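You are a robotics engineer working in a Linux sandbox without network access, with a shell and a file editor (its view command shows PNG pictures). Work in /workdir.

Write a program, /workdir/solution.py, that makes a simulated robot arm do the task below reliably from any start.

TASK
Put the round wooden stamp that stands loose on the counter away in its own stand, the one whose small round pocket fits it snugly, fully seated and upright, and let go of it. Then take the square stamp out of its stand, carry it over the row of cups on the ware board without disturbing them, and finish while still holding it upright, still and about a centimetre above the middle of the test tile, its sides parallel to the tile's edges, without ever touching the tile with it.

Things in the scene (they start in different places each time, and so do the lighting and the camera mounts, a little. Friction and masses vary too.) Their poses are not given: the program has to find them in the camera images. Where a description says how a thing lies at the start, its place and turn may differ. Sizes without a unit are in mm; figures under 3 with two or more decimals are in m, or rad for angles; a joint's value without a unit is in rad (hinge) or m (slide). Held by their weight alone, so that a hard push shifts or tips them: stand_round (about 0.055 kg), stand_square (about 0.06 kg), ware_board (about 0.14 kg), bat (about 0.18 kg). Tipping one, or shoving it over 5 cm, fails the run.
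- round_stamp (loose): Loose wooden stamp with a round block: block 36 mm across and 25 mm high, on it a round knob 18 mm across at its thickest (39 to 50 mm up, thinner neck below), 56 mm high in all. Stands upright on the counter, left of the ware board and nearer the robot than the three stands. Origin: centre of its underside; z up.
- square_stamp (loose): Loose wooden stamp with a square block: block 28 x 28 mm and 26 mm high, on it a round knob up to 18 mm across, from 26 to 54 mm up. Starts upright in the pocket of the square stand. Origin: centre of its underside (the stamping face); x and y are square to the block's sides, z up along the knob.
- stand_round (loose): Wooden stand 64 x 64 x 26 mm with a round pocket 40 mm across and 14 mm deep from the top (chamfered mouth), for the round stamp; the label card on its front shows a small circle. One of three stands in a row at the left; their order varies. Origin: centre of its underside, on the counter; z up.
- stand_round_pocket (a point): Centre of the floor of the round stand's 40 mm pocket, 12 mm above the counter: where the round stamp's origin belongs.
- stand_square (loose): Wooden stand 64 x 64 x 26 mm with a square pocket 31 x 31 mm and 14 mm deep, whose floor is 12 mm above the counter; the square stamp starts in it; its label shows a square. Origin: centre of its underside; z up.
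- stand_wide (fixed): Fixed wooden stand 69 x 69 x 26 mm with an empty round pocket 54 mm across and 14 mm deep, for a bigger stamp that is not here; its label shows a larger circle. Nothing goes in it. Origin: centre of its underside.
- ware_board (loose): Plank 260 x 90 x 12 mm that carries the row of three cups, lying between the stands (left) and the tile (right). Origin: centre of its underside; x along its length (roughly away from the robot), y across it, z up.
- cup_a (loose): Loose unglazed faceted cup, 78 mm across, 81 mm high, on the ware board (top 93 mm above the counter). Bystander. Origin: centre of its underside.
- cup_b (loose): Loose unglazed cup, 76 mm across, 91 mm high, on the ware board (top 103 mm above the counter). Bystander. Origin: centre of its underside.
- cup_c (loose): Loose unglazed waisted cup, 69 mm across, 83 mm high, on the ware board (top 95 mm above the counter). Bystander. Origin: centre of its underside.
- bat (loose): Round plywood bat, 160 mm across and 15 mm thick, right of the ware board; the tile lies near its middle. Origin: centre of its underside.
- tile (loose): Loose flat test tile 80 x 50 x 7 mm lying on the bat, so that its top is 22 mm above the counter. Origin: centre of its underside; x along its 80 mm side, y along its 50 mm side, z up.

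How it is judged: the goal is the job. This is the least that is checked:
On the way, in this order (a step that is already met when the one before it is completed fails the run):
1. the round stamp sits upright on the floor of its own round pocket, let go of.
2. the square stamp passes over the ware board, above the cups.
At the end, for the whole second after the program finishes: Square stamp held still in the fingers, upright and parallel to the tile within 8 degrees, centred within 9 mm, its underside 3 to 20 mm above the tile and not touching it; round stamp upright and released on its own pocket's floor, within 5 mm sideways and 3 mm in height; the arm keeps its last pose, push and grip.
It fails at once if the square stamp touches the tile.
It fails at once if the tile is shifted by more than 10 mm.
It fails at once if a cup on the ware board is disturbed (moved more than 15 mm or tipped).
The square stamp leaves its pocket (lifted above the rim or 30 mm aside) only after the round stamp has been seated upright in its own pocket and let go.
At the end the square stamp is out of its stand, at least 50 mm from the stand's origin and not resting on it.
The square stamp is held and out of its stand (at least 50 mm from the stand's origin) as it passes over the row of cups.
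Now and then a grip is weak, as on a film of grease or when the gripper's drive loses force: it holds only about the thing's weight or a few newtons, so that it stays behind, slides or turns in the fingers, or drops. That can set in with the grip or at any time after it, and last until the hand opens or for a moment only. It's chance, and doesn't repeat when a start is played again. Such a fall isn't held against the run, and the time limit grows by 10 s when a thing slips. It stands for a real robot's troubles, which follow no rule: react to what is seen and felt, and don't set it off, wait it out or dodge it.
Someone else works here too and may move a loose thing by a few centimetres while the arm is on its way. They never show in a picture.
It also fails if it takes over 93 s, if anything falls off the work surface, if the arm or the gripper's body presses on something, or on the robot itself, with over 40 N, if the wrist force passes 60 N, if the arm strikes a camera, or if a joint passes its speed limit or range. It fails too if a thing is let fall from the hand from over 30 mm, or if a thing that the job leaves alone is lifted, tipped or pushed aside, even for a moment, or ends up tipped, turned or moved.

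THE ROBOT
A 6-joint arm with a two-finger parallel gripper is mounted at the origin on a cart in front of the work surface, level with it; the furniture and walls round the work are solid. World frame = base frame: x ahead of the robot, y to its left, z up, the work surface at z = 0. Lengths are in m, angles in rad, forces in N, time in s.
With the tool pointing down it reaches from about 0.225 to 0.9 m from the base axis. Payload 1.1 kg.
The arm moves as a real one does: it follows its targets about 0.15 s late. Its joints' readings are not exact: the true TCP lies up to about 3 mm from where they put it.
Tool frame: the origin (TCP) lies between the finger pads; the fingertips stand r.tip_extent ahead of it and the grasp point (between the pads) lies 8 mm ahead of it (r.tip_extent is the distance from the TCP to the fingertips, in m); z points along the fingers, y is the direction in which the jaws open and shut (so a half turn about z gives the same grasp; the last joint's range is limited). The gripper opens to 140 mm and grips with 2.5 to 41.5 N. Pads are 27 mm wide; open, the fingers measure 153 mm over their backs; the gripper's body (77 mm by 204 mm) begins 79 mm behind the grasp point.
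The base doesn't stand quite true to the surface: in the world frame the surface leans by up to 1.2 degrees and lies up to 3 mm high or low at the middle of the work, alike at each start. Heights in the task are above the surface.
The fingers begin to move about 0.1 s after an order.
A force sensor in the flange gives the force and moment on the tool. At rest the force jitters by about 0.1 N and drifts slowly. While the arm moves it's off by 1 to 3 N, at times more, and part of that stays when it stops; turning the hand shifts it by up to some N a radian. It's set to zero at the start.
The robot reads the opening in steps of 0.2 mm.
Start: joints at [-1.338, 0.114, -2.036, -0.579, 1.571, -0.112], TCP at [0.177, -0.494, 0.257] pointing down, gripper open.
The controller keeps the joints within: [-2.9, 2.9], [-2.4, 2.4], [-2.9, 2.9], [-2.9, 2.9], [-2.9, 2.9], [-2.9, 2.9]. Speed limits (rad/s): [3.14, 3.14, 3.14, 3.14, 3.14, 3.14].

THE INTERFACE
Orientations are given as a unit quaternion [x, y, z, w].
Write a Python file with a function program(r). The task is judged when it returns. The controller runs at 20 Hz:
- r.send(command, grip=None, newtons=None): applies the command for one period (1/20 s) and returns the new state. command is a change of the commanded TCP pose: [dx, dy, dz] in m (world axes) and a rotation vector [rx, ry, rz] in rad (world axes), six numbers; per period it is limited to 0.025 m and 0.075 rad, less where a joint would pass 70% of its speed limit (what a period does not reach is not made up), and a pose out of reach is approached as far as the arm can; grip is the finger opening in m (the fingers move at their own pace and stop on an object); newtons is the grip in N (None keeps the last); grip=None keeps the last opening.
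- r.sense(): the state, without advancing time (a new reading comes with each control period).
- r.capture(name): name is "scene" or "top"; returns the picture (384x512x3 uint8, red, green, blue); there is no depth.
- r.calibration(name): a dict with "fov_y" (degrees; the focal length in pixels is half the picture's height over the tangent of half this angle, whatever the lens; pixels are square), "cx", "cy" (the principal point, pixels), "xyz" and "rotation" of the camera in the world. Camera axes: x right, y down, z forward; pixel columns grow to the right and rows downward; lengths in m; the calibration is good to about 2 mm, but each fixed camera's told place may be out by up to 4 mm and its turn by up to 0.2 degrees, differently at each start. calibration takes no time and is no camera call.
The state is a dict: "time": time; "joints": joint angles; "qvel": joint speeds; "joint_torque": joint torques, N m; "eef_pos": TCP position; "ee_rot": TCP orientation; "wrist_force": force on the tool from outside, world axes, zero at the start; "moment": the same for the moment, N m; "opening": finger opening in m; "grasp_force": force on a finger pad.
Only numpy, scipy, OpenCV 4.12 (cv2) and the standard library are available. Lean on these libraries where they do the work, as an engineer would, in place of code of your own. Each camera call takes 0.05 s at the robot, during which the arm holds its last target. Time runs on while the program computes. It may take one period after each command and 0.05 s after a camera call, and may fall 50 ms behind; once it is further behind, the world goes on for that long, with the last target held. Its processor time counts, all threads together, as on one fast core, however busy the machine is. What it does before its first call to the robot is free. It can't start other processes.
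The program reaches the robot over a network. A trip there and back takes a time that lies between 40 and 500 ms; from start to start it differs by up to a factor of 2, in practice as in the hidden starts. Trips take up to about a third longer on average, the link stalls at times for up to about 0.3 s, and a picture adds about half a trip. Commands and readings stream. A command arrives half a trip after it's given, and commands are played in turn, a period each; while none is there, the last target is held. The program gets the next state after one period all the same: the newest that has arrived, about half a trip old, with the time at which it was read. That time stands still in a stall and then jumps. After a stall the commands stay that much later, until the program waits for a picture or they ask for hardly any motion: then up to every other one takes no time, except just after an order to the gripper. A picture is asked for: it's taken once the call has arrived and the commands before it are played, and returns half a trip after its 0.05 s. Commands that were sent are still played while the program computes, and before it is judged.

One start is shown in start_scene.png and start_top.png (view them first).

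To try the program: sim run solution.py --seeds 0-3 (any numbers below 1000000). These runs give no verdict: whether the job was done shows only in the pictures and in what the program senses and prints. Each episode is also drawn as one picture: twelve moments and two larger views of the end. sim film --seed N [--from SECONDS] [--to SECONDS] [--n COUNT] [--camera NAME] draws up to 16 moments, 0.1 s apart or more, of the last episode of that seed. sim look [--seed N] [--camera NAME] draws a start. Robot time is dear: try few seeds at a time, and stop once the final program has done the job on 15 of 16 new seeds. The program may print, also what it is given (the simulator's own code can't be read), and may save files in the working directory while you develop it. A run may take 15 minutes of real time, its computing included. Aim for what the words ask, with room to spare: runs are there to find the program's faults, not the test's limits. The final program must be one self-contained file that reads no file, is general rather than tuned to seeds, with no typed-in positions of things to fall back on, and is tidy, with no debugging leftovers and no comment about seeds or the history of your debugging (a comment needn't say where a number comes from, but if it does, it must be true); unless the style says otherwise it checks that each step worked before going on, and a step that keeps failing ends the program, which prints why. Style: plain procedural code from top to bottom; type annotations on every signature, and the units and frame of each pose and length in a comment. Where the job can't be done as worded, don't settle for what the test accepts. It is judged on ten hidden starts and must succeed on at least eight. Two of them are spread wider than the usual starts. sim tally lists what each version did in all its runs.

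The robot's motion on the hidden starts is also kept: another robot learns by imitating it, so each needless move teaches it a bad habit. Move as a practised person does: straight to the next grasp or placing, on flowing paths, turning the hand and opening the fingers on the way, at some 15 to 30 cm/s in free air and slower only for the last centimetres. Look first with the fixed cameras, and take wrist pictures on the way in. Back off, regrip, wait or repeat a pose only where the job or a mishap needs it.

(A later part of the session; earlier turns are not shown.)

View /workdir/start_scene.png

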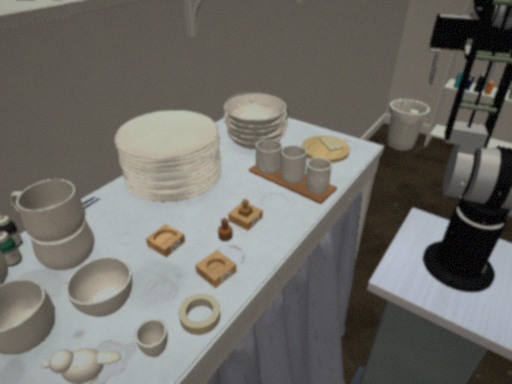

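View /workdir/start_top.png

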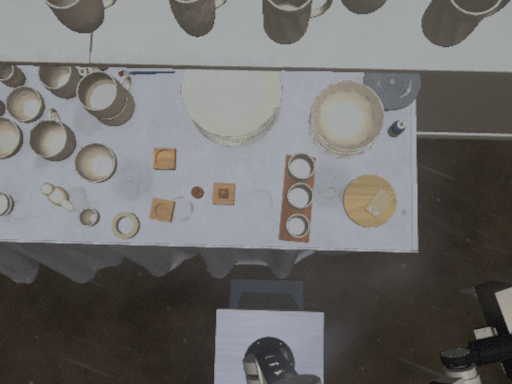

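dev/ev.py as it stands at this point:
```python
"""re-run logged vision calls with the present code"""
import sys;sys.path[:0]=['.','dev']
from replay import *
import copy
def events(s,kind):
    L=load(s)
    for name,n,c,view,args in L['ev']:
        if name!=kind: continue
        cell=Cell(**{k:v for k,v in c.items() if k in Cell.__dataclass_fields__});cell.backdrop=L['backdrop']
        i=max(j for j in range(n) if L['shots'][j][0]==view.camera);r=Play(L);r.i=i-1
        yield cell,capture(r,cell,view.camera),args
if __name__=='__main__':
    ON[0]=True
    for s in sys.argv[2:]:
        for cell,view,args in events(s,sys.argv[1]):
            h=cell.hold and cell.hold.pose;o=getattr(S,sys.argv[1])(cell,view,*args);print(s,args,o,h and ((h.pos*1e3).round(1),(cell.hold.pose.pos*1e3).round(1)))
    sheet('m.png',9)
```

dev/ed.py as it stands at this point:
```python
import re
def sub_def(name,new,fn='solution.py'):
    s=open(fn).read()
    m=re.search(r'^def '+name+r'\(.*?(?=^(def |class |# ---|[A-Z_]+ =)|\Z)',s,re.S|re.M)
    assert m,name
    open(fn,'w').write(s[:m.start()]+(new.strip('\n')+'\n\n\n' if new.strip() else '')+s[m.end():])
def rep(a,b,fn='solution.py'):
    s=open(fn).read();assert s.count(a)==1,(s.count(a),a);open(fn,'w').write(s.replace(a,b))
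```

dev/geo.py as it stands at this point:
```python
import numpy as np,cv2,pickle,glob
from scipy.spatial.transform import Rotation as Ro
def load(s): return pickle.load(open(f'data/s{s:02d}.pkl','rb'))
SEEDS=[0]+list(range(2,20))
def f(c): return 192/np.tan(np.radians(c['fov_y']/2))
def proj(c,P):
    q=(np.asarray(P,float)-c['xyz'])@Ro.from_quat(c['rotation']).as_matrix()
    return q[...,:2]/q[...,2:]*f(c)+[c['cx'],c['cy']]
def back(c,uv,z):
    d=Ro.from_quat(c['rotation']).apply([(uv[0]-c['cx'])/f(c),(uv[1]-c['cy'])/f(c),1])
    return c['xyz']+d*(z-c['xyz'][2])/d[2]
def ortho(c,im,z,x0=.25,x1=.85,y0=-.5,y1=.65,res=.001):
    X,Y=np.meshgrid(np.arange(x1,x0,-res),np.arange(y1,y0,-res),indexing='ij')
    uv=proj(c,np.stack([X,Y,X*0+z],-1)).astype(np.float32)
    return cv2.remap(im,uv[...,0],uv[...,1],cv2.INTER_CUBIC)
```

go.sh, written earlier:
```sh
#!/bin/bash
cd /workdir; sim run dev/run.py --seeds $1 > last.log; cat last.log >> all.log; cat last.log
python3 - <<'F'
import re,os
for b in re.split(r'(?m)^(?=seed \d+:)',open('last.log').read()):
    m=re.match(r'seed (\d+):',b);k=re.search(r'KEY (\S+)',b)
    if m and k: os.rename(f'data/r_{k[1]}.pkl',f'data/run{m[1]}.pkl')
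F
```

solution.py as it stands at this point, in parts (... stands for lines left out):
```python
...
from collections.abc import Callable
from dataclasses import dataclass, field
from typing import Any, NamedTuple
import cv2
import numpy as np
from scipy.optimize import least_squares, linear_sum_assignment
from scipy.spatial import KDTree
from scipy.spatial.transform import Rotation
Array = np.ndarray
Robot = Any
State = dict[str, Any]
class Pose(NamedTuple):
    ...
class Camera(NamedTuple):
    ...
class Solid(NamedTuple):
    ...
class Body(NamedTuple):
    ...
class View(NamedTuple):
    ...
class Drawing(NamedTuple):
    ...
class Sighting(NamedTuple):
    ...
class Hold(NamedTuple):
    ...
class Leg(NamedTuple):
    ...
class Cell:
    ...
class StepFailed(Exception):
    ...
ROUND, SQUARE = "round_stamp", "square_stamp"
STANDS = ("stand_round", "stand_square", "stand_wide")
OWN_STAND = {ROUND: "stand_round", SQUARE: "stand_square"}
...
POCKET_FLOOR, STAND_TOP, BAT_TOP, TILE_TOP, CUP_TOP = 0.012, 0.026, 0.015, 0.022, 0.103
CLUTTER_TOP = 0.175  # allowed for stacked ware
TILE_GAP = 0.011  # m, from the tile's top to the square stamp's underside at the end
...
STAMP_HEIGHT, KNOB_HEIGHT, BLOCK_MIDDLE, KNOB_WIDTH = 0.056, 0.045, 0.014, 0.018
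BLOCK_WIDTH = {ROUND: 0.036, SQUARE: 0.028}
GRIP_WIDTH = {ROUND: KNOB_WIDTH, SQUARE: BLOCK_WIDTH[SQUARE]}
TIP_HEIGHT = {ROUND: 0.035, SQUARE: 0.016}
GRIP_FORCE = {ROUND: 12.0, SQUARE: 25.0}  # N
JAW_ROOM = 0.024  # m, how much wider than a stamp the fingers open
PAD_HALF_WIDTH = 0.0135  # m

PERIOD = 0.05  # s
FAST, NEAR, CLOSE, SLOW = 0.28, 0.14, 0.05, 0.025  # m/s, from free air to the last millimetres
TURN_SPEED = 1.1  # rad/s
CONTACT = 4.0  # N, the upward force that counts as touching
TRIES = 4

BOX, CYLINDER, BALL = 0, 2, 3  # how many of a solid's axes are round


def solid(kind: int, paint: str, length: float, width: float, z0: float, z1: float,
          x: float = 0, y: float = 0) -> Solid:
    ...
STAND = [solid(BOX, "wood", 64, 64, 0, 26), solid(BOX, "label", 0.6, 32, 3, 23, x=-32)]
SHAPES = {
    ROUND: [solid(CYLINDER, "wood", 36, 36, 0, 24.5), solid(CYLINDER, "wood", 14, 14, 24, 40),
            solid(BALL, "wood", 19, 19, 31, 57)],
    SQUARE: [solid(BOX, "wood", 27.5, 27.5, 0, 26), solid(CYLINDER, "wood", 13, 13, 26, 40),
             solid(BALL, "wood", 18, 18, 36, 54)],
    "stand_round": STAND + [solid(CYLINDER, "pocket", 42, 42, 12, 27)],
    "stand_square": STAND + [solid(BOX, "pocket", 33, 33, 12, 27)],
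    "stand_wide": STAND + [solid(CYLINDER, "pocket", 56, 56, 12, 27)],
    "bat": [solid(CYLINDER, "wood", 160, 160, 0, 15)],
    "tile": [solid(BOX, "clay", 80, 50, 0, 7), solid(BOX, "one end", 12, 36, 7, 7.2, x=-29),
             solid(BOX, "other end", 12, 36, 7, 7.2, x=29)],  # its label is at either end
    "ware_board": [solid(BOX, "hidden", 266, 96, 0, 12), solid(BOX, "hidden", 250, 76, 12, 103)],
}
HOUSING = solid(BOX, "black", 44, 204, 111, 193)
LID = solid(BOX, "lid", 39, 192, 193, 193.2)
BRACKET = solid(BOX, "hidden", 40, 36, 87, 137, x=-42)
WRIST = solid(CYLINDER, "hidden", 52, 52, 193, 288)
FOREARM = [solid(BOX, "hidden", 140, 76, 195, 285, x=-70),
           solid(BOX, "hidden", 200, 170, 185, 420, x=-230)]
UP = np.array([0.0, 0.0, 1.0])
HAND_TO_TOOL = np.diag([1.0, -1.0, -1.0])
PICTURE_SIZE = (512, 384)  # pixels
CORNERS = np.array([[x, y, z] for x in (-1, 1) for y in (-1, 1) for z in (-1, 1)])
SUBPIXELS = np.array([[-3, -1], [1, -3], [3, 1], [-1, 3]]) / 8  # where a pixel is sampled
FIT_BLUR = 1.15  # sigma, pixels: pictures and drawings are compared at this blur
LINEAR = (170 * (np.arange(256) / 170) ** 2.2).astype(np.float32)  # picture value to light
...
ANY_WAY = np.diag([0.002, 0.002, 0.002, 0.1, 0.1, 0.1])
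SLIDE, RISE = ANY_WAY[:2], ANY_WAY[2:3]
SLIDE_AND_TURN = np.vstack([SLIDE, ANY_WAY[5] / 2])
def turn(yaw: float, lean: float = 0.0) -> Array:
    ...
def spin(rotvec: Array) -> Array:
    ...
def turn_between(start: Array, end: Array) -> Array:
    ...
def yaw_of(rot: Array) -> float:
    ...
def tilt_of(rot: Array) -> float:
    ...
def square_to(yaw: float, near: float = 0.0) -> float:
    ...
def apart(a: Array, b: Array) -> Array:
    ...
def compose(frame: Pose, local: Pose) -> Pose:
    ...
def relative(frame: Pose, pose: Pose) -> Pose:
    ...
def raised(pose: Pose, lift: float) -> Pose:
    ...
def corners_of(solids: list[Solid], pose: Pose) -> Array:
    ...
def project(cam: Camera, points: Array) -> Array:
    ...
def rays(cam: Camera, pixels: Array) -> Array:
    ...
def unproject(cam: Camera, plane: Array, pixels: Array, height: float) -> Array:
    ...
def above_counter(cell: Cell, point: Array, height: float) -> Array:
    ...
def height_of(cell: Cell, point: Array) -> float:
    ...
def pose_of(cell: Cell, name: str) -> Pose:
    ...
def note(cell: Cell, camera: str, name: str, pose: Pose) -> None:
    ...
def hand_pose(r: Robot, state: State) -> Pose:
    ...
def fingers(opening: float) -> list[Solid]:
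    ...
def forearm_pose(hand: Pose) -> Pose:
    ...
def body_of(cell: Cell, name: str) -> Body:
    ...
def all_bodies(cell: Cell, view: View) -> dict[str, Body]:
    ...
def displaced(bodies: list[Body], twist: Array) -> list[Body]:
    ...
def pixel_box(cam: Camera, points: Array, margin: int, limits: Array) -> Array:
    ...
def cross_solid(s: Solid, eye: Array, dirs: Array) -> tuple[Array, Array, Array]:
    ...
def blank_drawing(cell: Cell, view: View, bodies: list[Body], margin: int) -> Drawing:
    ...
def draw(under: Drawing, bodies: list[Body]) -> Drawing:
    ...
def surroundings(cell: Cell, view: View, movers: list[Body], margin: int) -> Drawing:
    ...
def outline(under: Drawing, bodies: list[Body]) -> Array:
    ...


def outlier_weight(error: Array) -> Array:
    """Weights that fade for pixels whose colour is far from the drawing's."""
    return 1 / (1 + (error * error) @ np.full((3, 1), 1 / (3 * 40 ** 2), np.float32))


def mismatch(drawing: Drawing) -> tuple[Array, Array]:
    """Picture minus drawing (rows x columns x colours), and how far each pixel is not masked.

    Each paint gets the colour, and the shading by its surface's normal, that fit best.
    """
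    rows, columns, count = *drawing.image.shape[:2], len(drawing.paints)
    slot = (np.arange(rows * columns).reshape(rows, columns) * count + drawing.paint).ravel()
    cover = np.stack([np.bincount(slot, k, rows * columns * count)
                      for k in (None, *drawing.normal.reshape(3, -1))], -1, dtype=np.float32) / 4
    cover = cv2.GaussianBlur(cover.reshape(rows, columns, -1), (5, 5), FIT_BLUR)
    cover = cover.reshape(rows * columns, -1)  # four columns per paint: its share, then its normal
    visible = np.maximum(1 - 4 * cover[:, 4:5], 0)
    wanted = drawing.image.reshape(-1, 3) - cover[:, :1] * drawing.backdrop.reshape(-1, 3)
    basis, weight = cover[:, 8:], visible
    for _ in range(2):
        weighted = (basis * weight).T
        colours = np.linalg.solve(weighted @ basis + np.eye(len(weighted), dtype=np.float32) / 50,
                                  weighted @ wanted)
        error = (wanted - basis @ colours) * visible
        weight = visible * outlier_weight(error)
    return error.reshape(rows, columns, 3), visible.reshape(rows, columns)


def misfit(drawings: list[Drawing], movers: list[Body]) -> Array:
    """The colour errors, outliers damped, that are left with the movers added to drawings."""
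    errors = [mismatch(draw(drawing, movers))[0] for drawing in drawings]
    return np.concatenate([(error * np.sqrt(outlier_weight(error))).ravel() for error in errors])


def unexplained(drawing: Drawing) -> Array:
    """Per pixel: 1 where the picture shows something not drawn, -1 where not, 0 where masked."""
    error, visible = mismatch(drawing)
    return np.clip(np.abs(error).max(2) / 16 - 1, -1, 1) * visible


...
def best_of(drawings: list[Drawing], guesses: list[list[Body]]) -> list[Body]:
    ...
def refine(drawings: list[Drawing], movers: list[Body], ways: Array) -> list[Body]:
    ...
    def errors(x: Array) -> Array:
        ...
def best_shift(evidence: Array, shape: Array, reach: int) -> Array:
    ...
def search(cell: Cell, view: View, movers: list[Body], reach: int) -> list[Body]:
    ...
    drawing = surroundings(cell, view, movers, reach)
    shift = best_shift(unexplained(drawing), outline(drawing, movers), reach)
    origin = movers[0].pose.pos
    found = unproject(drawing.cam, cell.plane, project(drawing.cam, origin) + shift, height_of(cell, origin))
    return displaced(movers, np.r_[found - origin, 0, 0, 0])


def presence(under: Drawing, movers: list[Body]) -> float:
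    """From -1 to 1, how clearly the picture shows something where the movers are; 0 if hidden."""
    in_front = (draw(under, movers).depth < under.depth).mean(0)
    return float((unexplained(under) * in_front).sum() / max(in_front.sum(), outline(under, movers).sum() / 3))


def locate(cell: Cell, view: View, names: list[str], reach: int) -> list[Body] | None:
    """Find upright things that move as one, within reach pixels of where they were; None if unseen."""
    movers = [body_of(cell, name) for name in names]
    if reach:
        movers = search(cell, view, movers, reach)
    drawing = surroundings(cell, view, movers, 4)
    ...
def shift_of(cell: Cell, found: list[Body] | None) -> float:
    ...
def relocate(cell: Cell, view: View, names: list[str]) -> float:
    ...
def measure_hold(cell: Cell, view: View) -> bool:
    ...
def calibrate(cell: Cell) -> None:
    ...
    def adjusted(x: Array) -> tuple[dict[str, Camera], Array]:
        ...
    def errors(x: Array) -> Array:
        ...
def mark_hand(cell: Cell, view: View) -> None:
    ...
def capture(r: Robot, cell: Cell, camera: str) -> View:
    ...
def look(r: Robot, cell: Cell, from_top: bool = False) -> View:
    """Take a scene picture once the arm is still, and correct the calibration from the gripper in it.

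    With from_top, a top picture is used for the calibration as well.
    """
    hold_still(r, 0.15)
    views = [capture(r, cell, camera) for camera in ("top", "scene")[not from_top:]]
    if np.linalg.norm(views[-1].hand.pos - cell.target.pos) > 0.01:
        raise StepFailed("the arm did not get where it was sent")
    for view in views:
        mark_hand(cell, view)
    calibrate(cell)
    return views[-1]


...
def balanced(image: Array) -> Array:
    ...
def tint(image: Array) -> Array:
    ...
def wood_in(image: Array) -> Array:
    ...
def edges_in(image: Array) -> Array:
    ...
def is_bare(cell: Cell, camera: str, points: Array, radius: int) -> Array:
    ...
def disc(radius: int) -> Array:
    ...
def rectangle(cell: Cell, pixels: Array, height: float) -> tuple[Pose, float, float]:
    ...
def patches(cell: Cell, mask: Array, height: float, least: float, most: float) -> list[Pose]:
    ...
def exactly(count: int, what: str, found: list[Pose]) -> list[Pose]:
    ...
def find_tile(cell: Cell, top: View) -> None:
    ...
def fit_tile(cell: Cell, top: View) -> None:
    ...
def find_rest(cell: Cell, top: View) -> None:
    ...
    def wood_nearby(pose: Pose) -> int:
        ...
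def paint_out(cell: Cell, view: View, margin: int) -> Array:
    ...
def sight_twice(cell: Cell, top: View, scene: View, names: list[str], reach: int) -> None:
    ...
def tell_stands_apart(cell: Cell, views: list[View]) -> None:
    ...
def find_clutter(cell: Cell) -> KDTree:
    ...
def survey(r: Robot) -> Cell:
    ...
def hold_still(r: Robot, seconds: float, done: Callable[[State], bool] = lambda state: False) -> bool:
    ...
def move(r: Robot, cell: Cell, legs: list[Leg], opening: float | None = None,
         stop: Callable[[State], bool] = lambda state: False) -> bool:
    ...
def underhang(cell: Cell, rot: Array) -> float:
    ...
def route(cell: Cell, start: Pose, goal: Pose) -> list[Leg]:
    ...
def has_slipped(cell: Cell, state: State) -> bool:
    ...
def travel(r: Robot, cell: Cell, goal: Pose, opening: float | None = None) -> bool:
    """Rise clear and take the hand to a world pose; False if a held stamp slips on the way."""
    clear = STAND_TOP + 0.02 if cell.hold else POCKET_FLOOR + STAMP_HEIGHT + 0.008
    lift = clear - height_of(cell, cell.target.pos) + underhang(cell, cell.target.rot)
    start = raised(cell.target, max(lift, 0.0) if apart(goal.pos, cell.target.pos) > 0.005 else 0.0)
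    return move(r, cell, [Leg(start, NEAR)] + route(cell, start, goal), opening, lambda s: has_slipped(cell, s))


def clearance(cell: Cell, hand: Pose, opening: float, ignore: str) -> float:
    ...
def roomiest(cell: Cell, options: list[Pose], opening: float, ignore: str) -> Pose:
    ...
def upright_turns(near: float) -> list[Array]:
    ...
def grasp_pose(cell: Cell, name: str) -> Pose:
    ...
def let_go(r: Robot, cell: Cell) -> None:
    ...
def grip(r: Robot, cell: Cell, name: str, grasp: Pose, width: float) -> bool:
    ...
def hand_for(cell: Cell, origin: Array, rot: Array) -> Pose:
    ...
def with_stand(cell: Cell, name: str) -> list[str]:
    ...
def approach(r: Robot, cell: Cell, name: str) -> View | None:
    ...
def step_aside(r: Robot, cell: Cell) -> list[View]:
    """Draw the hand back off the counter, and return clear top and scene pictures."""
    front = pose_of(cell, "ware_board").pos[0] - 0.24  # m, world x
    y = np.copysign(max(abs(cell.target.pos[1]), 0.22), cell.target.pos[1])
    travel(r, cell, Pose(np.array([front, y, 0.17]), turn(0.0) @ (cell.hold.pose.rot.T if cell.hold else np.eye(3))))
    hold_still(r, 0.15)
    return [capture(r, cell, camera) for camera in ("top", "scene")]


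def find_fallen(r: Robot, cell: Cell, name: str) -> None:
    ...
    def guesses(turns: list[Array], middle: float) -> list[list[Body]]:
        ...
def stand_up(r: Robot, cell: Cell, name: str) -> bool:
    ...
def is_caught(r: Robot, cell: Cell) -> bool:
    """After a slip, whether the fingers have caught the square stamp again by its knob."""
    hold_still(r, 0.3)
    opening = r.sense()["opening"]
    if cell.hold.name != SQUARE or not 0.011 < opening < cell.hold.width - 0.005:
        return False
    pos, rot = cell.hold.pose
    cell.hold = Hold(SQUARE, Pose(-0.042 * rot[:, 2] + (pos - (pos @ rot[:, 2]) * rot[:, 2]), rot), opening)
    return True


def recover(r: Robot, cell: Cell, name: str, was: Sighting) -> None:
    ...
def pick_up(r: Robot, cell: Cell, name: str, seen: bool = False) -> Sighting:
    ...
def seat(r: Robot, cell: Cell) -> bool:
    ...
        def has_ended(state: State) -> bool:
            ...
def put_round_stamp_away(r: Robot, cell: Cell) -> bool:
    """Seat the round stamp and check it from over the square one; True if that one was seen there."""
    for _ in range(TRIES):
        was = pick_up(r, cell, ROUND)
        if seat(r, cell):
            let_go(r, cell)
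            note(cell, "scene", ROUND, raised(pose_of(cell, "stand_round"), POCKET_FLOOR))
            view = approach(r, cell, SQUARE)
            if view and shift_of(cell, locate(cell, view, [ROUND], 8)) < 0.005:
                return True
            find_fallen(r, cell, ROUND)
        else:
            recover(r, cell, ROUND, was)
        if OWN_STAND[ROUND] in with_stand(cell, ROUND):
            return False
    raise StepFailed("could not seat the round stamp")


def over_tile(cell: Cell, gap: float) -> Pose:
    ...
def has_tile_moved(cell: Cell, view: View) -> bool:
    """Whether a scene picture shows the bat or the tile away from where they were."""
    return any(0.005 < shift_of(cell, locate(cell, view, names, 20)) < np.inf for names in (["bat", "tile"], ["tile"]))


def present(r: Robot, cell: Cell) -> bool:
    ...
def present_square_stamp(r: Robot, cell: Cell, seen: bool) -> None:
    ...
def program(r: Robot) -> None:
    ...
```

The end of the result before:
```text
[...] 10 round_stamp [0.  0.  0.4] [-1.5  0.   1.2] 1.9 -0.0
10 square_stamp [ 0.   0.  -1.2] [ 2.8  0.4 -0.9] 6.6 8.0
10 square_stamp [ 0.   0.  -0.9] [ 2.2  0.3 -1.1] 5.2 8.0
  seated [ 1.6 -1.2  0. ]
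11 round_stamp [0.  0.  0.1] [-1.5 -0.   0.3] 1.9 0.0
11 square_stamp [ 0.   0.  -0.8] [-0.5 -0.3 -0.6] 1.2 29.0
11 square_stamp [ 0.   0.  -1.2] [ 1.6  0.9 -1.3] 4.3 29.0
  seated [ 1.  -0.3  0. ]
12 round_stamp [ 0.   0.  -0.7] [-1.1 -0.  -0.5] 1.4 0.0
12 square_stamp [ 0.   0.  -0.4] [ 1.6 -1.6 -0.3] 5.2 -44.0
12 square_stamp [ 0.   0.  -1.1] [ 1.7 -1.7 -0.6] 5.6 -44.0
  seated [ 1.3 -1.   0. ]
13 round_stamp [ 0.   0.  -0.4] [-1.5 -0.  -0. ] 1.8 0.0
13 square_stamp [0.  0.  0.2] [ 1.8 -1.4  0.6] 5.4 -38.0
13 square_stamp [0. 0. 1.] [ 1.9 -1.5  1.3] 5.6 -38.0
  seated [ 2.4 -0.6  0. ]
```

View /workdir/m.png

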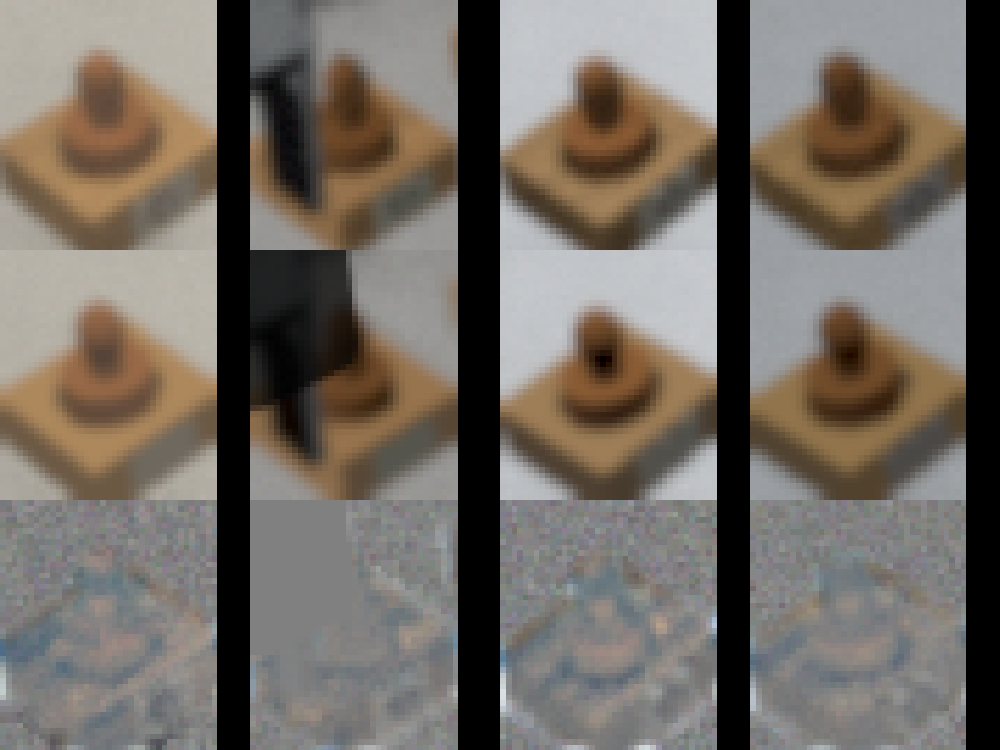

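```bash
cd /workdir; cat > dev/audit.py <<'E'
"""independent two-camera check of the round stamp against its stand, from the pictures taken at the tile"""
import sys;sys.path[:0]=['.','dev']
from ev import *
for s in sys.argv[1:]:
    L=load(s);E=list(events(s,'has_tile_moved'))
    if not E: print(s,'no end picture');continue
    cell,view,a=E[-1];r=Play(L);r.i=max(i for i,x in enumerate(L['shots']) if x[0]=='top')-1
    V=[capture(r,cell,'top'),view];o=[]
    for n in('stand_round',ROUND):
        m=[body_of(cell,n)];m=refine([surroundings(cell,v,m,5) for v in V],m,ANY_WAY[:3]);o.append(m[0].pose.pos)
    print(s,'stamp - pocket floor (mm)',((o[1]-o[0]-POCKET_FLOOR*UP)*1e3).round(1))
E
python3 dev/audit.py 10 11 12 13; python3 - <<'E'
import sys;sys.path[:0]=['.','dev']
from ev import *
L=load(13)
for c,g,s in L['states']:
    if 11.1<s['time']<12.1: print(round(s['time'],2),round(s['grasp_force'],1),round(s['opening']*1e3,1),s['wrist_force'].round(1),(s['eef_pos']*1e3).round(1))
E
```

```text
10 stamp - pocket floor (mm) [ 0.3 -0.4  2.2]
11 stamp - pocket floor (mm) [-0.4 -0.4  1.2]
12 stamp - pocket floor (mm) [-0.2 -0.1  1.8]
13 stamp - pocket floor (mm) [1.2 0.4 1.6]
11.18 12.0 17.4 [ 1.7 -2.  -0.6] [591.  358.7 111.3]
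11.22 12.0 17.4 [ 1.5 -2.  -0.3] [591.  358.7 111.2]
11.28 12.0 17.4 [ 1.5 -2.  -0.2] [591.1 358.8 111.2]
11.31 12.0 17.4 [ 1.6 -2.1 -0.5] [591.1 358.8 111.2]
11.36 4.6 17.7 [ 1.3 -2.4 -0.4] [591.1 358.8 111.1]
11.42 12.0 17.4 [ 1.5 -2.2 -0.5] [591.2 358.8 111.1]
11.47 12.0 17.4 [ 1.1 -2.  -0.5] [591.2 358.8 111.1]
11.52 12.0 17.4 [ 1.3 -2.  -0.6] [591.2 358.8 111.1]
11.57 12.0 17.4 [ 1.  -1.8 -0.7] [591.2 358.8 111. ]
11.62 12.0 17.4 [ 1.2 -2.1 -0.5] [591.1 358.8 110.7]
11.67 12.0 17.4 [ 1.4 -2.7 -0.9] [591.2 358.8 109.9]
11.72 12.0 17.4 [ 1.1 -2.1 -0.1] [591.8 359.2 108.5]
11.75 12.0 17.4 [ 1.4 -1.8 -0.2] [592.1 359.3 107.5]
11.78 12.0 17.4 [ 0.9 -1.8  0.3] [592.2 359.4 105.6]
11.86 12.0 17.4 [ 2.2 -1.8 -1.1] [592.1 359.3 100.2]
11.93 12.0 17.4 [ 2.2 -2.4 -0.5] [591.7 359.1  94.6]
11.97 12.0 17.4 [ 1.8 -3.  -1.7] [591.4 358.9  90.6]
12.02 12.0 17.4 [ 1.1 -1.9 -1.2] [591.2 358.8  87.9]
12.06 12.0 17.4 [ 1.5 -2.8 -1. ] [591.1 358.8  85.7]
```

```bash
cd /workdir; python3 - <<'E'
import sys;sys.path.insert(0,'dev')
from ed import *
rep("[ROUND], 8)) < 0.005","[ROUND], 8)) < 0.006")
rep("any(0.005 < shift_of","any(0.008 < shift_of")
E
cat > dev/hook_drop.py <<'E'
# emulate a lost grip: open the fingers n periods after the first grip of a stamp, then shut them again
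import json
WHO,N=json.load(open('/workdir/dev/hook.json'))
H={'n':None}
_g=S.grip
def g_(r,cell,name,*a):
    o=_g(r,cell,name,*a)
    if o and name==WHO and H['n'] is None: H['n']=0
    return o
S.grip=g_
_s=P.send
def send_(s,c,grip=None,newtons=None):
    if H['n'] is not None:
        H['n']+=1
        if H['n']==N: grip=s.r.sense()['opening']+.012;print('   HOOK: let go')
        if H['n']==N+5: grip=0.0
    return _s(s,c,grip,newtons)
P.send=send_
E
cp dev/hook_drop.py dev/hook.py; echo '["round_stamp",2]' > dev/hook.json; dev/go.sh 14 | cut -c1-200;  echo '["round_stamp",15]' > dev/hook.json; dev/go.sh 15 | cut -c1-200
```

```text
seed 14: ran (27.38 s, 1.15 s of it while the program computed)
  peaks (forces smoothed over 0.04 s; joint_speed as a share of its limit): {'wrist_N': 6.45, 'joint_speed': 0.27}
  printed:
     1.24 survey(0.95) plane L -1.1 R 2.1 bat[ 493 -249] tile[ 502 -251] stand_round[455 327] stand_square[603 381] stand_wide[614 269] round_stamp[514 150] ware_board[489   7] square_stamp[603 381]
     5.67 look(0.42) plane L -0.6 R 3.4 lag [0.1, -0.2, 0.6] yaw 0 lean 0
     5.67 relocate(0.06) ['round_stamp'] moved 0.2 presence 1.00
     7.08 grip(0.04) True open 17.4 gf 12.0 F [ 0.1  0.3 -0.1] tip [517.0, 147.2, 36.1]
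       HOOK: let go
     7.98 seat(0.04) False open 9.2 gf 0.0 F [ 2.4 -0.   0.2] tip [516.0, 147.5, 64.3]
     8.78 look(0.51) plane L -5.0 R 0.2 lag [0.1, -0.9, 1.0] yaw 0 lean 0
          locate ['round_stamp'] shift 0.3 presence 1.00
     8.78 recover(0.55) None open 0.5 gf 0.0 F [ 0.5 -0.2  0.2] tip [482.6, 250.1, 87.7]
    10.32 look(0.28) plane L -1.7 R 3.4 lag [-0.0, 0.3, 0.7] yaw 0 lean 0
    10.32 relocate(0.06) ['round_stamp'] moved 0.1 presence 1.00
    11.65 grip(0.05) True open 17.5 gf 12.6 F [ 0.8 -0.4 -0.3] tip [517.1, 147.4, 35.1]
    13.82 look(0.39) plane L -1.1 R 3.4 lag [0.3, -0.9, 0.6] yaw 0 lean 0
    13.82 relocate(0.14) ['stand_round'] moved 0.4 presence 1.00
    13.88 measure_hold(0.09) [-0.3, 0.0, -35.8] -> [-0.3, 0.0, -35.8] False
    15.65 seat(0.75) True open 17.4 gf 12.0 F [-1.2 -0.9  6. ] tip [458.9, 324.1, 45.4]
    18.15 look(0.27) plane L -0.9 R 3.3 lag [-0.4, -0.2, 1.1] yaw 15 lean 0
    18.15 relocate(0.12) ['stand_square', 'square_stamp'] moved 0.3 presence 1.00
          locate ['round_stamp'] shift 1.9 presence 0.53
    19.82 grip(0.05) True open 26.9 gf 25.0 F [0.4 0.3 0. ] tip [606.6, 378.2, 27.6]
    24.40 look(0.48) plane L -1.0 R 3.8 lag [0.2, 0.0, 0.5] yaw 45 lean 0
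          locate ['bat', 'tile'] shift 0.2 presence 0.96
          locate ['tile'] shift inf presence -0.15
    24.47 has_tile_moved(0.21) False
    24.47 measure_hold(0.05) [-0.2, 0.0, -17.0] -> [-0.2, 0.0, -17.0] False
    25.88 look(0.19) plane L -0.9 R 4.4 lag [0.1, -0.2, 0.6] yaw 45 lean 0
    25.88 measure_hold(0.04) [-0.2, 0.0, -17.0] -> [-0.2, 0.0, -17.0] False
    25.88 present(1.13) True open 26.9 gf 25.0 F [ 0.5  0.6 -0.4] tip [504.8, -256.0, 54.0]
    Done: the round stamp is seated and the square stamp is held over the tile.
    KEY 0.351658
seed 14 drawn, picture: /workdir/pics/film_43_14.png
1 run
seed 15: ran (27.57 s, 1.43 s of it while the program computed)
  peaks (forces smoothed over 0.04 s; joint_speed as a share of its limit): {'wrist_N': 7.9, 'joint_speed': 0.26}
  printed:
     0.88 survey(0.94) plane L -2.0 R 1.6 bat[ 442 -301] tile[ 459 -302] stand_round[554 206] stand_square[488 325] stand_wide[594 307] round_stamp[440 211] ware_board[484 -69] square_stamp[488 325]
     4.91 look(0.48) plane L 0.2 R 3.8 lag [0.1, -0.4, 0.6] yaw 0 lean 0
     4.91 relocate(0.07) ['round_stamp'] moved 0.5 presence 1.00
     6.12 grip(0.05) True open 17.4 gf 12.0 F [-2.3 -0.6 -0.1] tip [443.1, 213.0, 36.4]
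       HOOK: let go
     7.96 look(0.23) plane L 0.5 R 4.2 lag [-0.8, 0.3, 0.7] yaw -0 lean 0
     7.96 seat(0.28) False open 0.5 gf 0.0 F [-2.7 -0.4 -0.1] tip [556.0, 208.4, 93.3]
     8.41 look(0.18) plane L 0.6 R 4.4 lag [0.0, -0.2, 0.5] yaw -0 lean 0
          locate ['round_stamp'] shift inf presence -0.53
    10.94 relocate(0.06) ['stand_round'] moved 6.2 presence 1.00
    10.94 relocate(0.06) ['stand_square', 'square_stamp'] moved 0.3 presence 1.00
    11.52 find_fallen(1.93) ([511.4, 210.8, 0.7], array([0., 0., 1.]))
    11.52 recover(2.22) None open 0.5 gf 0.0 F [-2.2 -0.4  0.1] tip [247.3, 219.8, 170.5]
    13.44 look(0.21) plane L 0.7 R 4.6 lag [-0.4, 0.0, 0.9] yaw -0 lean 0
    13.44 relocate(0.04) ['round_stamp'] moved 0.1 presence 0.68
    14.69 grip(0.03) True open 17.5 gf 12.8 F [-1.7 -0.8  0.5] tip [511.8, 210.7, 36.9]
    16.12 look(0.24) plane L 0.6 R 4.6 lag [-0.7, -0.2, 0.4] yaw -0 lean 0
    16.12 relocate(0.08) ['stand_round'] moved 0.4 presence 1.00
    16.12 measure_hold(0.06) [-0.5, 0.0, -36.0] -> [-0.5, 0.0, -36.0] False
    17.73 seat(0.48) True open 17.4 gf 12.0 F [-4.7 -1.6  7.3] tip [563.6, 207.3, 49.0]
    19.73 look(0.24) plane L 0.6 R 4.6 lag [0.8, -0.4, 1.7] yaw -5 lean 0
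    19.73 relocate(0.08) ['stand_square', 'square_stamp'] moved 0.1 presence 1.00
          locate ['round_stamp'] shift 3.2 presence 0.27
    21.13 grip(0.05) True open 26.9 gf 25.0 F [-2.7 -0.9  0.8] tip [491.4, 326.8, 29.1]
    25.02 look(0.42) plane L -0.2 R 3.5 lag [0.2, 0.0, 0.8] yaw -15 lean 0
          locate ['bat', 'tile'] shift 0.3 presence 0.94
          locate ['tile'] shift inf presence 0.20
    25.07 has_tile_moved(0.27) False
    25.07 measure_hold(0.07) [-0.3, 0.0, -17.0] -> [-0.3, 0.0, -23.0] True
    26.13 look(0.22) plane L -0.2 R 3.7 lag [0.1, -0.2, 0.5] yaw -15 lean 0
    26.18 measure_hold(0.06) [-0.3, 0.0, -23.0] -> [-0.3, 0.0, -23.0] False
    26.18 present(1.19) True open 26.4 gf 25.0 F [-2.   0.1 -0.2] tip [462.1, -303.0, 60.0]
    Done: the round stamp is seated and the square stamp is held over the tile.
    KEY 0.354284
seed 15 drawn, picture: /workdir/pics/film_44_15.png
1 run
```

```bash
cd /workdir; python3 - <<'E'
import sys;sys.path.insert(0,'dev')
from ed import *
rep('''    return move(r, cell, [Leg(start, NEAR)] + route(cell, start, goal), opening, lambda s: has_slipped(cell, s))
''','''    if move(r, cell, [Leg(start, NEAR)] + route(cell, start, goal), opening, lambda s: has_slipped(cell, s)):
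        return True
    hold_still(r, 0.3)  # the arm comes to rest
    return False
''')
s=open('solution.py').read().replace("hold_still(r, 0.15)","hold_still(r, SETTLE)");open('solution.py','w').write(s)
rep("PERIOD = 0.05  # s\n","PERIOD = 0.05  # s\nSETTLE = 0.25  # s, from the end of a move to a picture\n")
rep('''    hold_still(r, 0.3)
    opening''','''    opening''')
rep("def mismatch(drawing: Drawing) ->","def mismatch(drawing: Drawing, trust: Array | float = 1.0) ->")
rep("Each paint gets the colour, and the shading by its surface's normal, that fit best.","Each paint gets the colour, and the shading by its surface's normal, that best fit the\n    trusted pixels.")
rep("    basis, weight = cover[:, 8:], visible\n","    basis, trusted = cover[:, 8:], visible * np.reshape(trust, (-1, 1)).astype(np.float32)\n    weight = trusted\n")
rep("weight = visible * outlier_weight(error)","weight = trusted * outlier_weight(error)")
rep("def unexplained(drawing: Drawing) ->","def unexplained(drawing: Drawing, trust: Array | float = 1.0) ->")
rep("error, visible = mismatch(drawing)","error, visible = mismatch(drawing, trust)")
sub_def('presence','''
def presence(under: Drawing, movers: list[Body]) -> float:
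    """From -1 to 1, how clearly the picture shows something where the movers are; 0 if hidden."""
    in_front = (draw(under, movers).depth < under.depth).mean(0, dtype=np.float32)
    evidence = unexplained(under, 1 - cv2.dilate(in_front, disc(1)))
    return float((evidence * in_front).sum() / max(in_front.sum(), outline(under, movers).sum() / 3))
''')
E
python3 - <<'E'
import sys;sys.path[:0]=['.','dev']
from ev import *
L=load(15);print([(round(s['time'],2),round(s['grasp_force'],1),round(s['opening']*1e3,1)) for c,g,s in L['states'] if s['time']>21.2 and s['grasp_force']<24])
_p=S.presence
def p(*a): o=_p(*a);print('%.2f'%o,end=' ');return o
S.presence=p
for s in range(10,16):
    cell,view,a=[e for e in events(s,'relocate') if SQUARE in e[2][0] and e[1].camera=='scene'][-1];print(s,end=' ');locate(cell,view,[ROUND],8)
    for cell,view,a in events(s,'has_tile_moved'): print(round(1e3*shift_of(cell,locate(cell,view,['tile'],20)),1))
E
echo '["square_stamp",14]' > dev/hook.json; dev/go.sh 16 | cut -c1-200 | tail -n +11; echo '["square_stamp",26]' > dev/hook.json; dev/go.sh 18 | cut -c1-200| tail -n +11
```

```text
[(23.68, 10.5, 27.0), (23.73, 3.2, 27.0), (23.78, 2.4, 27.0)]
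10 0.80 -0.11 inf
11 0.75 0.55 2.6
12 0.80 0.80 3.3
13 0.71 0.76 1.2
14 0.73 0.30 3.3
15 0.35 0.76 0.8
     9.64 relocate(0.13) ['stand_round'] moved 0.0 presence 1.00
     9.64 measure_hold(0.08) [-0.4, 0.0, -35.9] -> [-0.4, 0.0, -35.9] False
    11.25 seat(0.65) True open 17.4 gf 12.0 F [0.9 1.2 4.8] tip [611.0, 380.7, 46.8]
    13.58 look(0.41) plane L -0.8 R 3.3 lag [0.6, 0.1, 1.1] yaw 28 lean 0
    13.58 relocate(0.15) ['stand_square', 'square_stamp'] moved 0.3 presence 1.00
          locate ['round_stamp'] shift 2.4 presence 0.83
    15.07 grip(0.05) True open 26.9 gf 24.9 F [2.5 3.1 0.5] tip [447.3, 341.6, 27.4]
       HOOK: let go
    16.77 present(0.06) False open 0.5 gf 0.0 F [3.4 1.5 0.4] tip [467.7, 106.5, 151.3]
    16.77 is_caught(0.00) False open 0.5 gf 0.0 F [3.4 1.5 0.4] tip [467.7, 106.5, 151.3]
    17.38 look(0.23) plane L -0.9 R 3.4 lag [0.0, 0.3, 0.6] yaw 27 lean 0
          locate ['square_stamp'] shift inf presence -0.13
    19.80 relocate(0.06) ['stand_round', 'round_stamp'] moved 1.1 presence 1.00
    19.80 relocate(0.04) ['stand_square'] moved 0.3 presence 1.00
    20.02 find_fallen(1.22) ([452.3, 259.9, -0.6], array([0., 0., 1.]))
    20.02 recover(1.57) None open 0.5 gf 0.0 F [ 2.9  2.  -0. ] tip [236.4, 219.8, 170.4]
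    21.93 look(0.25) plane L -0.8 R 3.4 lag [-0.3, -0.0, 0.9] yaw 34 lean 0
    21.93 relocate(0.10) ['square_stamp'] moved 0.2 presence 1.00
    23.33 grip(0.05) True open 26.9 gf 25.0 F [2.7 3.7 0.4] tip [452.7, 259.9, 16.6]
    26.93 look(0.27) plane L -1.2 R 2.9 lag [0.1, -0.1, 0.6] yaw 26 lean 0
          locate ['bat', 'tile'] shift 0.3 presence 0.94
          locate ['tile'] shift 1.7 presence 0.78
    26.93 has_tile_moved(0.19) False
    26.93 measure_hold(0.04) [-0.4, 0.0, -17.1] -> [-0.4, 0.0, -17.1] False
    28.23 look(0.24) plane L -1.0 R 3.5 lag [0.2, -0.2, 0.6] yaw 26 lean 0
    28.23 measure_hold(0.04) [-0.4, 0.0, -17.1] -> [-0.4, 0.0, -17.1] False
    28.23 present(0.90) True open 26.9 gf 25.0 F [3.  3.1 0.1] tip [492.9, -212.8, 53.0]
    Done: the round stamp is seated and the square stamp is held over the tile.
    KEY 0.349249
seed 16 drawn, picture: /workdir/pics/film_45_16.png
1 run
    10.38 relocate(0.12) ['stand_round'] moved 0.4 presence 1.00
    10.38 measure_hold(0.07) [-0.5, 0.0, -36.0] -> [-0.5, 0.0, -36.0] False
    12.02 seat(0.52) True open 17.4 gf 12.0 F [-3.  -3.1 11.2] tip [524.6, 215.0, 51.6]
    14.62 look(0.23) plane L 1.2 R 5.3 lag [0.1, -0.5, 1.1] yaw 7 lean 8
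    14.67 relocate(0.12) ['stand_square', 'square_stamp'] moved 0.4 presence 1.00
          locate ['round_stamp'] shift 1.0 presence 0.85
    16.22 grip(0.06) True open 26.7 gf 25.1 F [ 0.9 -2.3  0. ] tip [590.5, 397.5, 31.2]
    17.30 present(0.05) False open 0.5 gf 0.0 F [-0.1 -3.9 -1.4] tip [580.0, 357.7, 94.2]
    17.30 is_caught(0.00) False open 0.5 gf 0.0 F [-0.1 -3.9 -1.4] tip [580.0, 357.7, 94.2]
       HOOK: let go
    18.14 look(0.26) plane L 1.2 R 5.3 lag [-0.1, 0.0, 0.1] yaw 12 lean 8
          locate ['square_stamp'] shift 2.6 presence 0.75
    18.14 recover(0.38) None open 12.4 gf 0.0 F [ 1.4 -2.6  0.3] tip [569.2, 312.2, 122.4]
    19.65 look(0.27) plane L 1.1 R 5.4 lag [0.3, -0.7, 1.1] yaw 7 lean 8
    19.72 relocate(0.11) ['stand_square', 'square_stamp'] moved 0.7 presence 1.00
    21.21 grip(0.06) True open 26.9 gf 13.2 F [ 1.3 -3.2 -0.4] tip [590.4, 397.4, 31.0]
    25.77 look(0.50) plane L 0.1 R 4.5 lag [0.1, -0.2, 0.5] yaw 43 lean 8
          locate ['bat', 'tile'] shift 0.5 presence 0.94
          locate ['tile'] shift 1.3 presence 0.67
    25.84 has_tile_moved(0.25) False
    25.84 measure_hold(0.08) [-2.8, 0.0, -18.7] -> [-2.8, 0.0, -18.7] False
    27.27 look(0.21) plane L 0.2 R 4.9 lag [0.1, -0.2, 0.6] yaw 43 lean 8
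    27.27 measure_hold(0.04) [-2.8, 0.0, -18.7] -> [-2.8, 0.0, -18.7] False
    27.27 present(1.24) True open 26.7 gf 25.0 F [ 2.  -2.4 -0.3] tip [428.9, -263.1, 56.5]
    Done: the round stamp is seated and the square stamp is held over the tile.
    KEY 0.345537
seed 18 drawn, picture: /workdir/pics/film_46_18.png
1 run
```

```bash
cd /workdir; echo '["square_stamp",24]' > dev/hook.json; dev/go.sh 19 | cut -c1-200 | sed -n '1,2p;/HOOK/,$p'; echo '["square_stamp",27]' > dev/hook.json; dev/go.sh 4 | cut -c1-200| sed -n '1,2p;/HOOK/,$p';  echo '["round_stamp",13]' > dev/hook.json; dev/go.sh 0 | cut -c1-200| sed -n '1,2p;/HOOK/,$p'
```

```text
seed 19: ran (38.54 s, 1.47 s of it while the program computed)
  peaks (forces smoothed over 0.04 s; joint_speed as a share of its limit): {'wrist_N': 7.76, 'joint_speed': 0.47}
       HOOK: let go
    16.73 present(0.09) False open 0.5 gf 0.0 F [-0.7 -0.3 -0.7] tip [481.7, 39.9, 160.7]
    16.73 is_caught(0.00) False open 0.5 gf 0.0 F [-0.7 -0.3 -0.7] tip [481.7, 39.9, 160.7]
    17.41 look(0.19) plane L 0.7 R 6.2 lag [0.1, 0.3, 0.8] yaw 29 lean 0
          locate ['square_stamp'] shift inf presence -0.22
    20.07 relocate(0.05) ['stand_round', 'round_stamp'] moved 0.1 presence 1.00
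    20.07 relocate(0.04) ['stand_square'] moved 0.1 presence 1.00
    20.38 find_fallen(1.25) ([492.3, 155.6, 15.8], array([-0.5 , -0.87,  0.03]))
    20.38 recover(1.58) None open 0.5 gf 0.0 F [-1.1  0.6  0.2] tip [252.1, -220.0, 170.3]
    23.93 grip(0.06) True open 27.0 gf 24.8 F [-1.2 -0.2  0.5] tip [488.2, 147.6, 14.4]
    27.77 stand_up(0.36) (np.True_, 'open 51.0 gf 0.0 F [-1.3 -1.5  0.3] tip [485.0, 143.3, 44.5]')
    30.34 look(0.20) plane L 0.7 R 6.4 lag [0.4, -0.0, 0.9] yaw -30 lean 0
    30.41 relocate(0.11) ['square_stamp'] moved 3.7 presence 1.00
    31.83 grip(0.06) True open 26.9 gf 24.8 F [-0.7  0.7  0.3] tip [484.7, 143.5, 18.8]
    35.48 look(0.27) plane L -0.4 R 4.4 lag [0.1, -0.1, 0.5] yaw -49 lean 0
          locate ['bat', 'tile'] shift 0.9 presence 0.97
          locate ['tile'] shift 2.7 presence 0.66
    35.60 has_tile_moved(0.16) False
    35.60 measure_hold(0.03) [-0.4, -0.0, -17.0] -> [-0.4, -0.0, -17.0] False
    37.06 look(0.23) plane L -0.4 R 4.4 lag [0.1, -0.2, 0.6] yaw -49 lean 0
    37.06 measure_hold(0.06) [-0.4, -0.0, -17.0] -> [-0.4, -0.0, -17.0] False
    37.06 present(0.88) True open 26.9 gf 24.8 F [-0.1 -0.  -0.5] tip [468.4, -323.7, 55.2]
    Done: the round stamp is seated and the square stamp is held over the tile.
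    KEY 0.355605
seed 19 drawn, picture: /workdir/pics/film_47_19.png
1 run
seed 4: ran (49.36 s, 3.06 s of it while the program computed)
  peaks (forces smoothed over 0.04 s; joint_speed as a share of its limit): {'wrist_N': 5.99, 'joint_speed': 0.34}
       HOOK: let go
    16.08 present(0.09) False open 0.5 gf 0.0 F [ 0.9 -3.  -0.9] tip [477.8, -211.0, 107.8]
    16.08 is_caught(0.00) False open 0.5 gf 0.0 F [ 0.9 -3.  -0.9] tip [477.8, -211.0, 107.8]
    16.69 look(0.18) plane L 0.5 R 7.6 lag [0.2, 0.3, 0.9] yaw -22 lean 0
          locate ['square_stamp'] shift inf presence 0.02
    18.98 relocate(0.06) ['stand_round', 'round_stamp'] moved 0.0 presence 1.00
    18.98 relocate(0.05) ['stand_square'] moved 1.7 presence 1.00
    19.34 find_fallen(1.77) ([466.7, -105.2, 43.9], array([-0.77, -0.64, -0.01]))
    19.34 recover(2.09) None open 0.5 gf 0.0 F [ 3.5 -1.3  0. ] tip [252.5, -229.8, 170.5]
    22.59 grip(0.05) False open 20.7 gf 0.0 F [ 4.2 -0.5  0.3] tip [459.9, -111.2, 38.1]
    22.59 stand_up(0.11) (False, 'open 20.7 gf 0.0 F [ 4.2 -0.5  0.3] tip [459.9, -111.2, 38.1]')
    25.32 relocate(0.08) ['stand_round', 'round_stamp'] moved 0.0 presence 1.00
    25.32 relocate(0.08) ['stand_square'] moved 0.1 presence 1.00
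    26.08 find_fallen(2.47) ([468.1, -108.8, 19.4], array([-0.76, -0.64, -0.05]))
    28.74 grip(0.04) True open 27.0 gf 25.0 F [ 4.6 -0.6  1. ] tip [461.5, -115.0, 17.9]
    33.49 stand_up(0.32) (np.True_, 'open 51.0 gf 0.0 F [-0.1 -0.3 -1.2] tip [432.4, -118.0, 55.0]')
    36.06 look(0.13) plane L 0.5 R 7.8 lag [0.5, -0.1, 0.9] yaw 40 lean 0
    36.12 relocate(0.04) ['square_stamp'] moved inf presence 0.00
    38.32 relocate(0.10) ['stand_round', 'round_stamp'] moved 0.1 presence 1.00
    38.38 relocate(0.06) ['stand_square'] moved 0.0 presence 1.00
    38.83 find_fallen(1.67) ([429.5, -112.5, 8.5], array([0., 0., 1.]))
    40.72 look(0.19) plane L 0.6 R 8.0 lag [-0.0, -0.6, 1.0] yaw 43 lean 0
    40.77 relocate(0.04) ['square_stamp'] moved inf presence 0.00
    42.94 relocate(0.05) ['stand_round', 'round_stamp'] moved 0.0 presence 1.00
    42.94 relocate(0.07) ['stand_square'] moved 0.1 presence 1.00
    43.24 find_fallen(1.38) ([428.4, -109.0, 34.0], array([0., 0., 1.]))
    45.20 look(0.21) plane L 0.6 R 8.1 lag [0.3, -0.5, 1.3] yaw 44 lean 0
    45.20 relocate(0.08) ['square_stamp'] moved inf presence -0.01
    47.52 relocate(0.08) ['stand_round', 'round_stamp'] moved 0.0 presence 1.00
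    47.52 relocate(0.08) ['stand_square'] moved 0.0 presence 1.00
    47.97 find_fallen(2.11) ([428.3, -109.0, 33.2], array([0., 0., 1.]))
    Stopped: could not grip the square_stamp.
    KEY 0.377522
seed 4 drawn, picture: /workdir/pics/film_48_4.png
1 run
seed 0: ran (40.38 s, 1.68 s of it while the program computed)
  peaks (forces smoothed over 0.04 s; joint_speed as a share of its limit): {'wrist_N': 8.61, 'joint_speed': 0.6}
       HOOK: let go
     7.63 seat(0.08) False open 0.5 gf 0.0 F [-5.4 -1.2 -0.3] tip [605.1, 253.5, 93.0]
     8.25 look(0.22) plane L -0.7 R 2.9 lag [0.1, -0.4, 0.5] yaw -15 lean 0
          locate ['round_stamp'] shift 34.8 presence 0.71
    10.97 relocate(0.07) ['stand_round'] moved 0.1 presence 1.00
    10.97 relocate(0.06) ['stand_square', 'square_stamp'] moved 0.1 presence 1.00
    11.35 find_fallen(1.94) ([537.3, 98.1, 24.3], array([-0.31, -0.9 , -0.32]))
    11.35 recover(2.22) None open 0.5 gf 0.0 F [-6.2 -2.6 -0.1] tip [248.2, 255.0, 170.5]
    14.91 grip(0.05) True open 35.5 gf 12.0 F [ 3.  -2.1  2.2] tip [534.6, 88.7, 13.9]
    19.30 stand_up(0.38) (np.False_, 'open 59.5 gf 0.0 F [-4.4 -2.  -3.9] tip [533.5, 85.5, 56.3]')
    21.79 relocate(0.08) ['stand_round'] moved 0.1 presence 1.00
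    21.86 relocate(0.10) ['stand_square', 'square_stamp'] moved 0.1 presence 1.00
    22.15 find_fallen(2.17) ([517.0, 91.7, 0.5], array([0., 0., 1.]))
    24.52 look(0.26) plane L -0.6 R 3.2 lag [0.1, -0.0, 0.8] yaw 0 lean 0
    24.57 relocate(0.06) ['round_stamp'] moved 0.0 presence 1.00
    25.84 grip(0.05) True open 17.4 gf 12.0 F [-6.5 -2.6  0.7] tip [517.2, 91.4, 36.5]
    27.84 look(0.23) plane L -0.9 R 3.2 lag [-0.4, -1.2, 0.6] yaw -15 lean 0
    27.92 relocate(0.09) ['stand_round'] moved 0.7 presence 1.00
    27.92 measure_hold(0.06) [-0.5, 0.0, -35.9] -> [-0.5, 0.0, -35.9] False
    29.71 seat(0.50) True open 17.4 gf 12.0 F [-7.8 -3.4  6.7] tip [607.3, 255.4, 47.5]
    31.80 look(0.33) plane L -0.9 R 3.5 lag [0.1, -0.4, 0.7] yaw -8 lean 0
    31.80 relocate(0.09) ['stand_square', 'square_stamp'] moved 0.3 presence 1.00
          locate ['round_stamp'] shift 3.6 presence 0.77
    33.26 grip(0.05) True open 26.9 gf 25.0 F [-5.9 -2.   0.3] tip [574.5, 374.1, 27.3]
    37.56 look(0.33) plane L -0.9 R 3.6 lag [0.1, -0.1, 0.6] yaw -47 lean 0
          locate ['bat', 'tile'] shift 0.3 presence 0.93
          locate ['tile'] shift 1.7 presence 0.47
    37.62 has_tile_moved(0.20) False
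    37.62 measure_hold(0.03) [-0.3, -0.0, -17.0] -> [-0.3, -0.0, -17.0] False
    38.92 look(0.28) plane L -0.9 R 4.0 lag [0.2, -0.2, 0.6] yaw -47 lean 0
    38.92 measure_hold(0.06) [-0.3, -0.0, -17.0] -> [-0.3, -0.0, -17.0] False
    38.92 present(1.04) True open 26.9 gf 25.0 F [-2.6  0.1 -0. ] tip [458.4, -281.2, 54.0]
    Done: the round stamp is seated and the square stamp is held over the tile.
    KEY 0.373790
seed 0 drawn, picture: /workdir/pics/film_49_0.png
1 run
```

```bash
cd /workdir; sim film --seed 19 --from 22 --to 29 --n 9; sim film --seed 4 --from 27 --to 36 --n 9; sim tally | tail -3; python3 - <<'E'
import sys;sys.path[:0]=['.','dev']
from ev import *
T=[]
for s,ctr in((4,[.46,-.11,.02]),(0,[.53,.1,.02]),(19,[.49,.15,.02])):
    L=load(s);sh=L['shots']
    I=[i for i,x in enumerate(sh) if x[0]=='top' and x[2]['eef_pos'][0]<.3 and i>0][:3]
    import geo
    for i in I:
        col=[]
        for n,im,_ in sh[i:i+2]:
            u,v=geo.proj(L['cal'][n],ctr).astype(int);col.append(cv2.resize(im[v-30:v+30,u-30:u+30,::-1],None,fx=5,fy=5,interpolation=cv2.INTER_CUBIC))
        T.append(np.vstack(col))
cv2.imwrite('m.png',np.hstack(T))
E
```

View /workdir/m.png

```text
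picture: /workdir/pics/part_3_19.png
picture: /workdir/pics/part_4_4.png
version 6, dev/run.py: 13 runs, on seeds 0-10; peak wrist force 18 N, highest fall 0 mm, largest shift of a thing to be left alone 0 mm
version 7, dev/run.py: 11 runs, on seeds 0,4,10-16,18-19; peak wrist force 18 N, highest fall 105 mm, largest shift of a thing to be left alone 2 mm
The program as it stands hasn't run.
```

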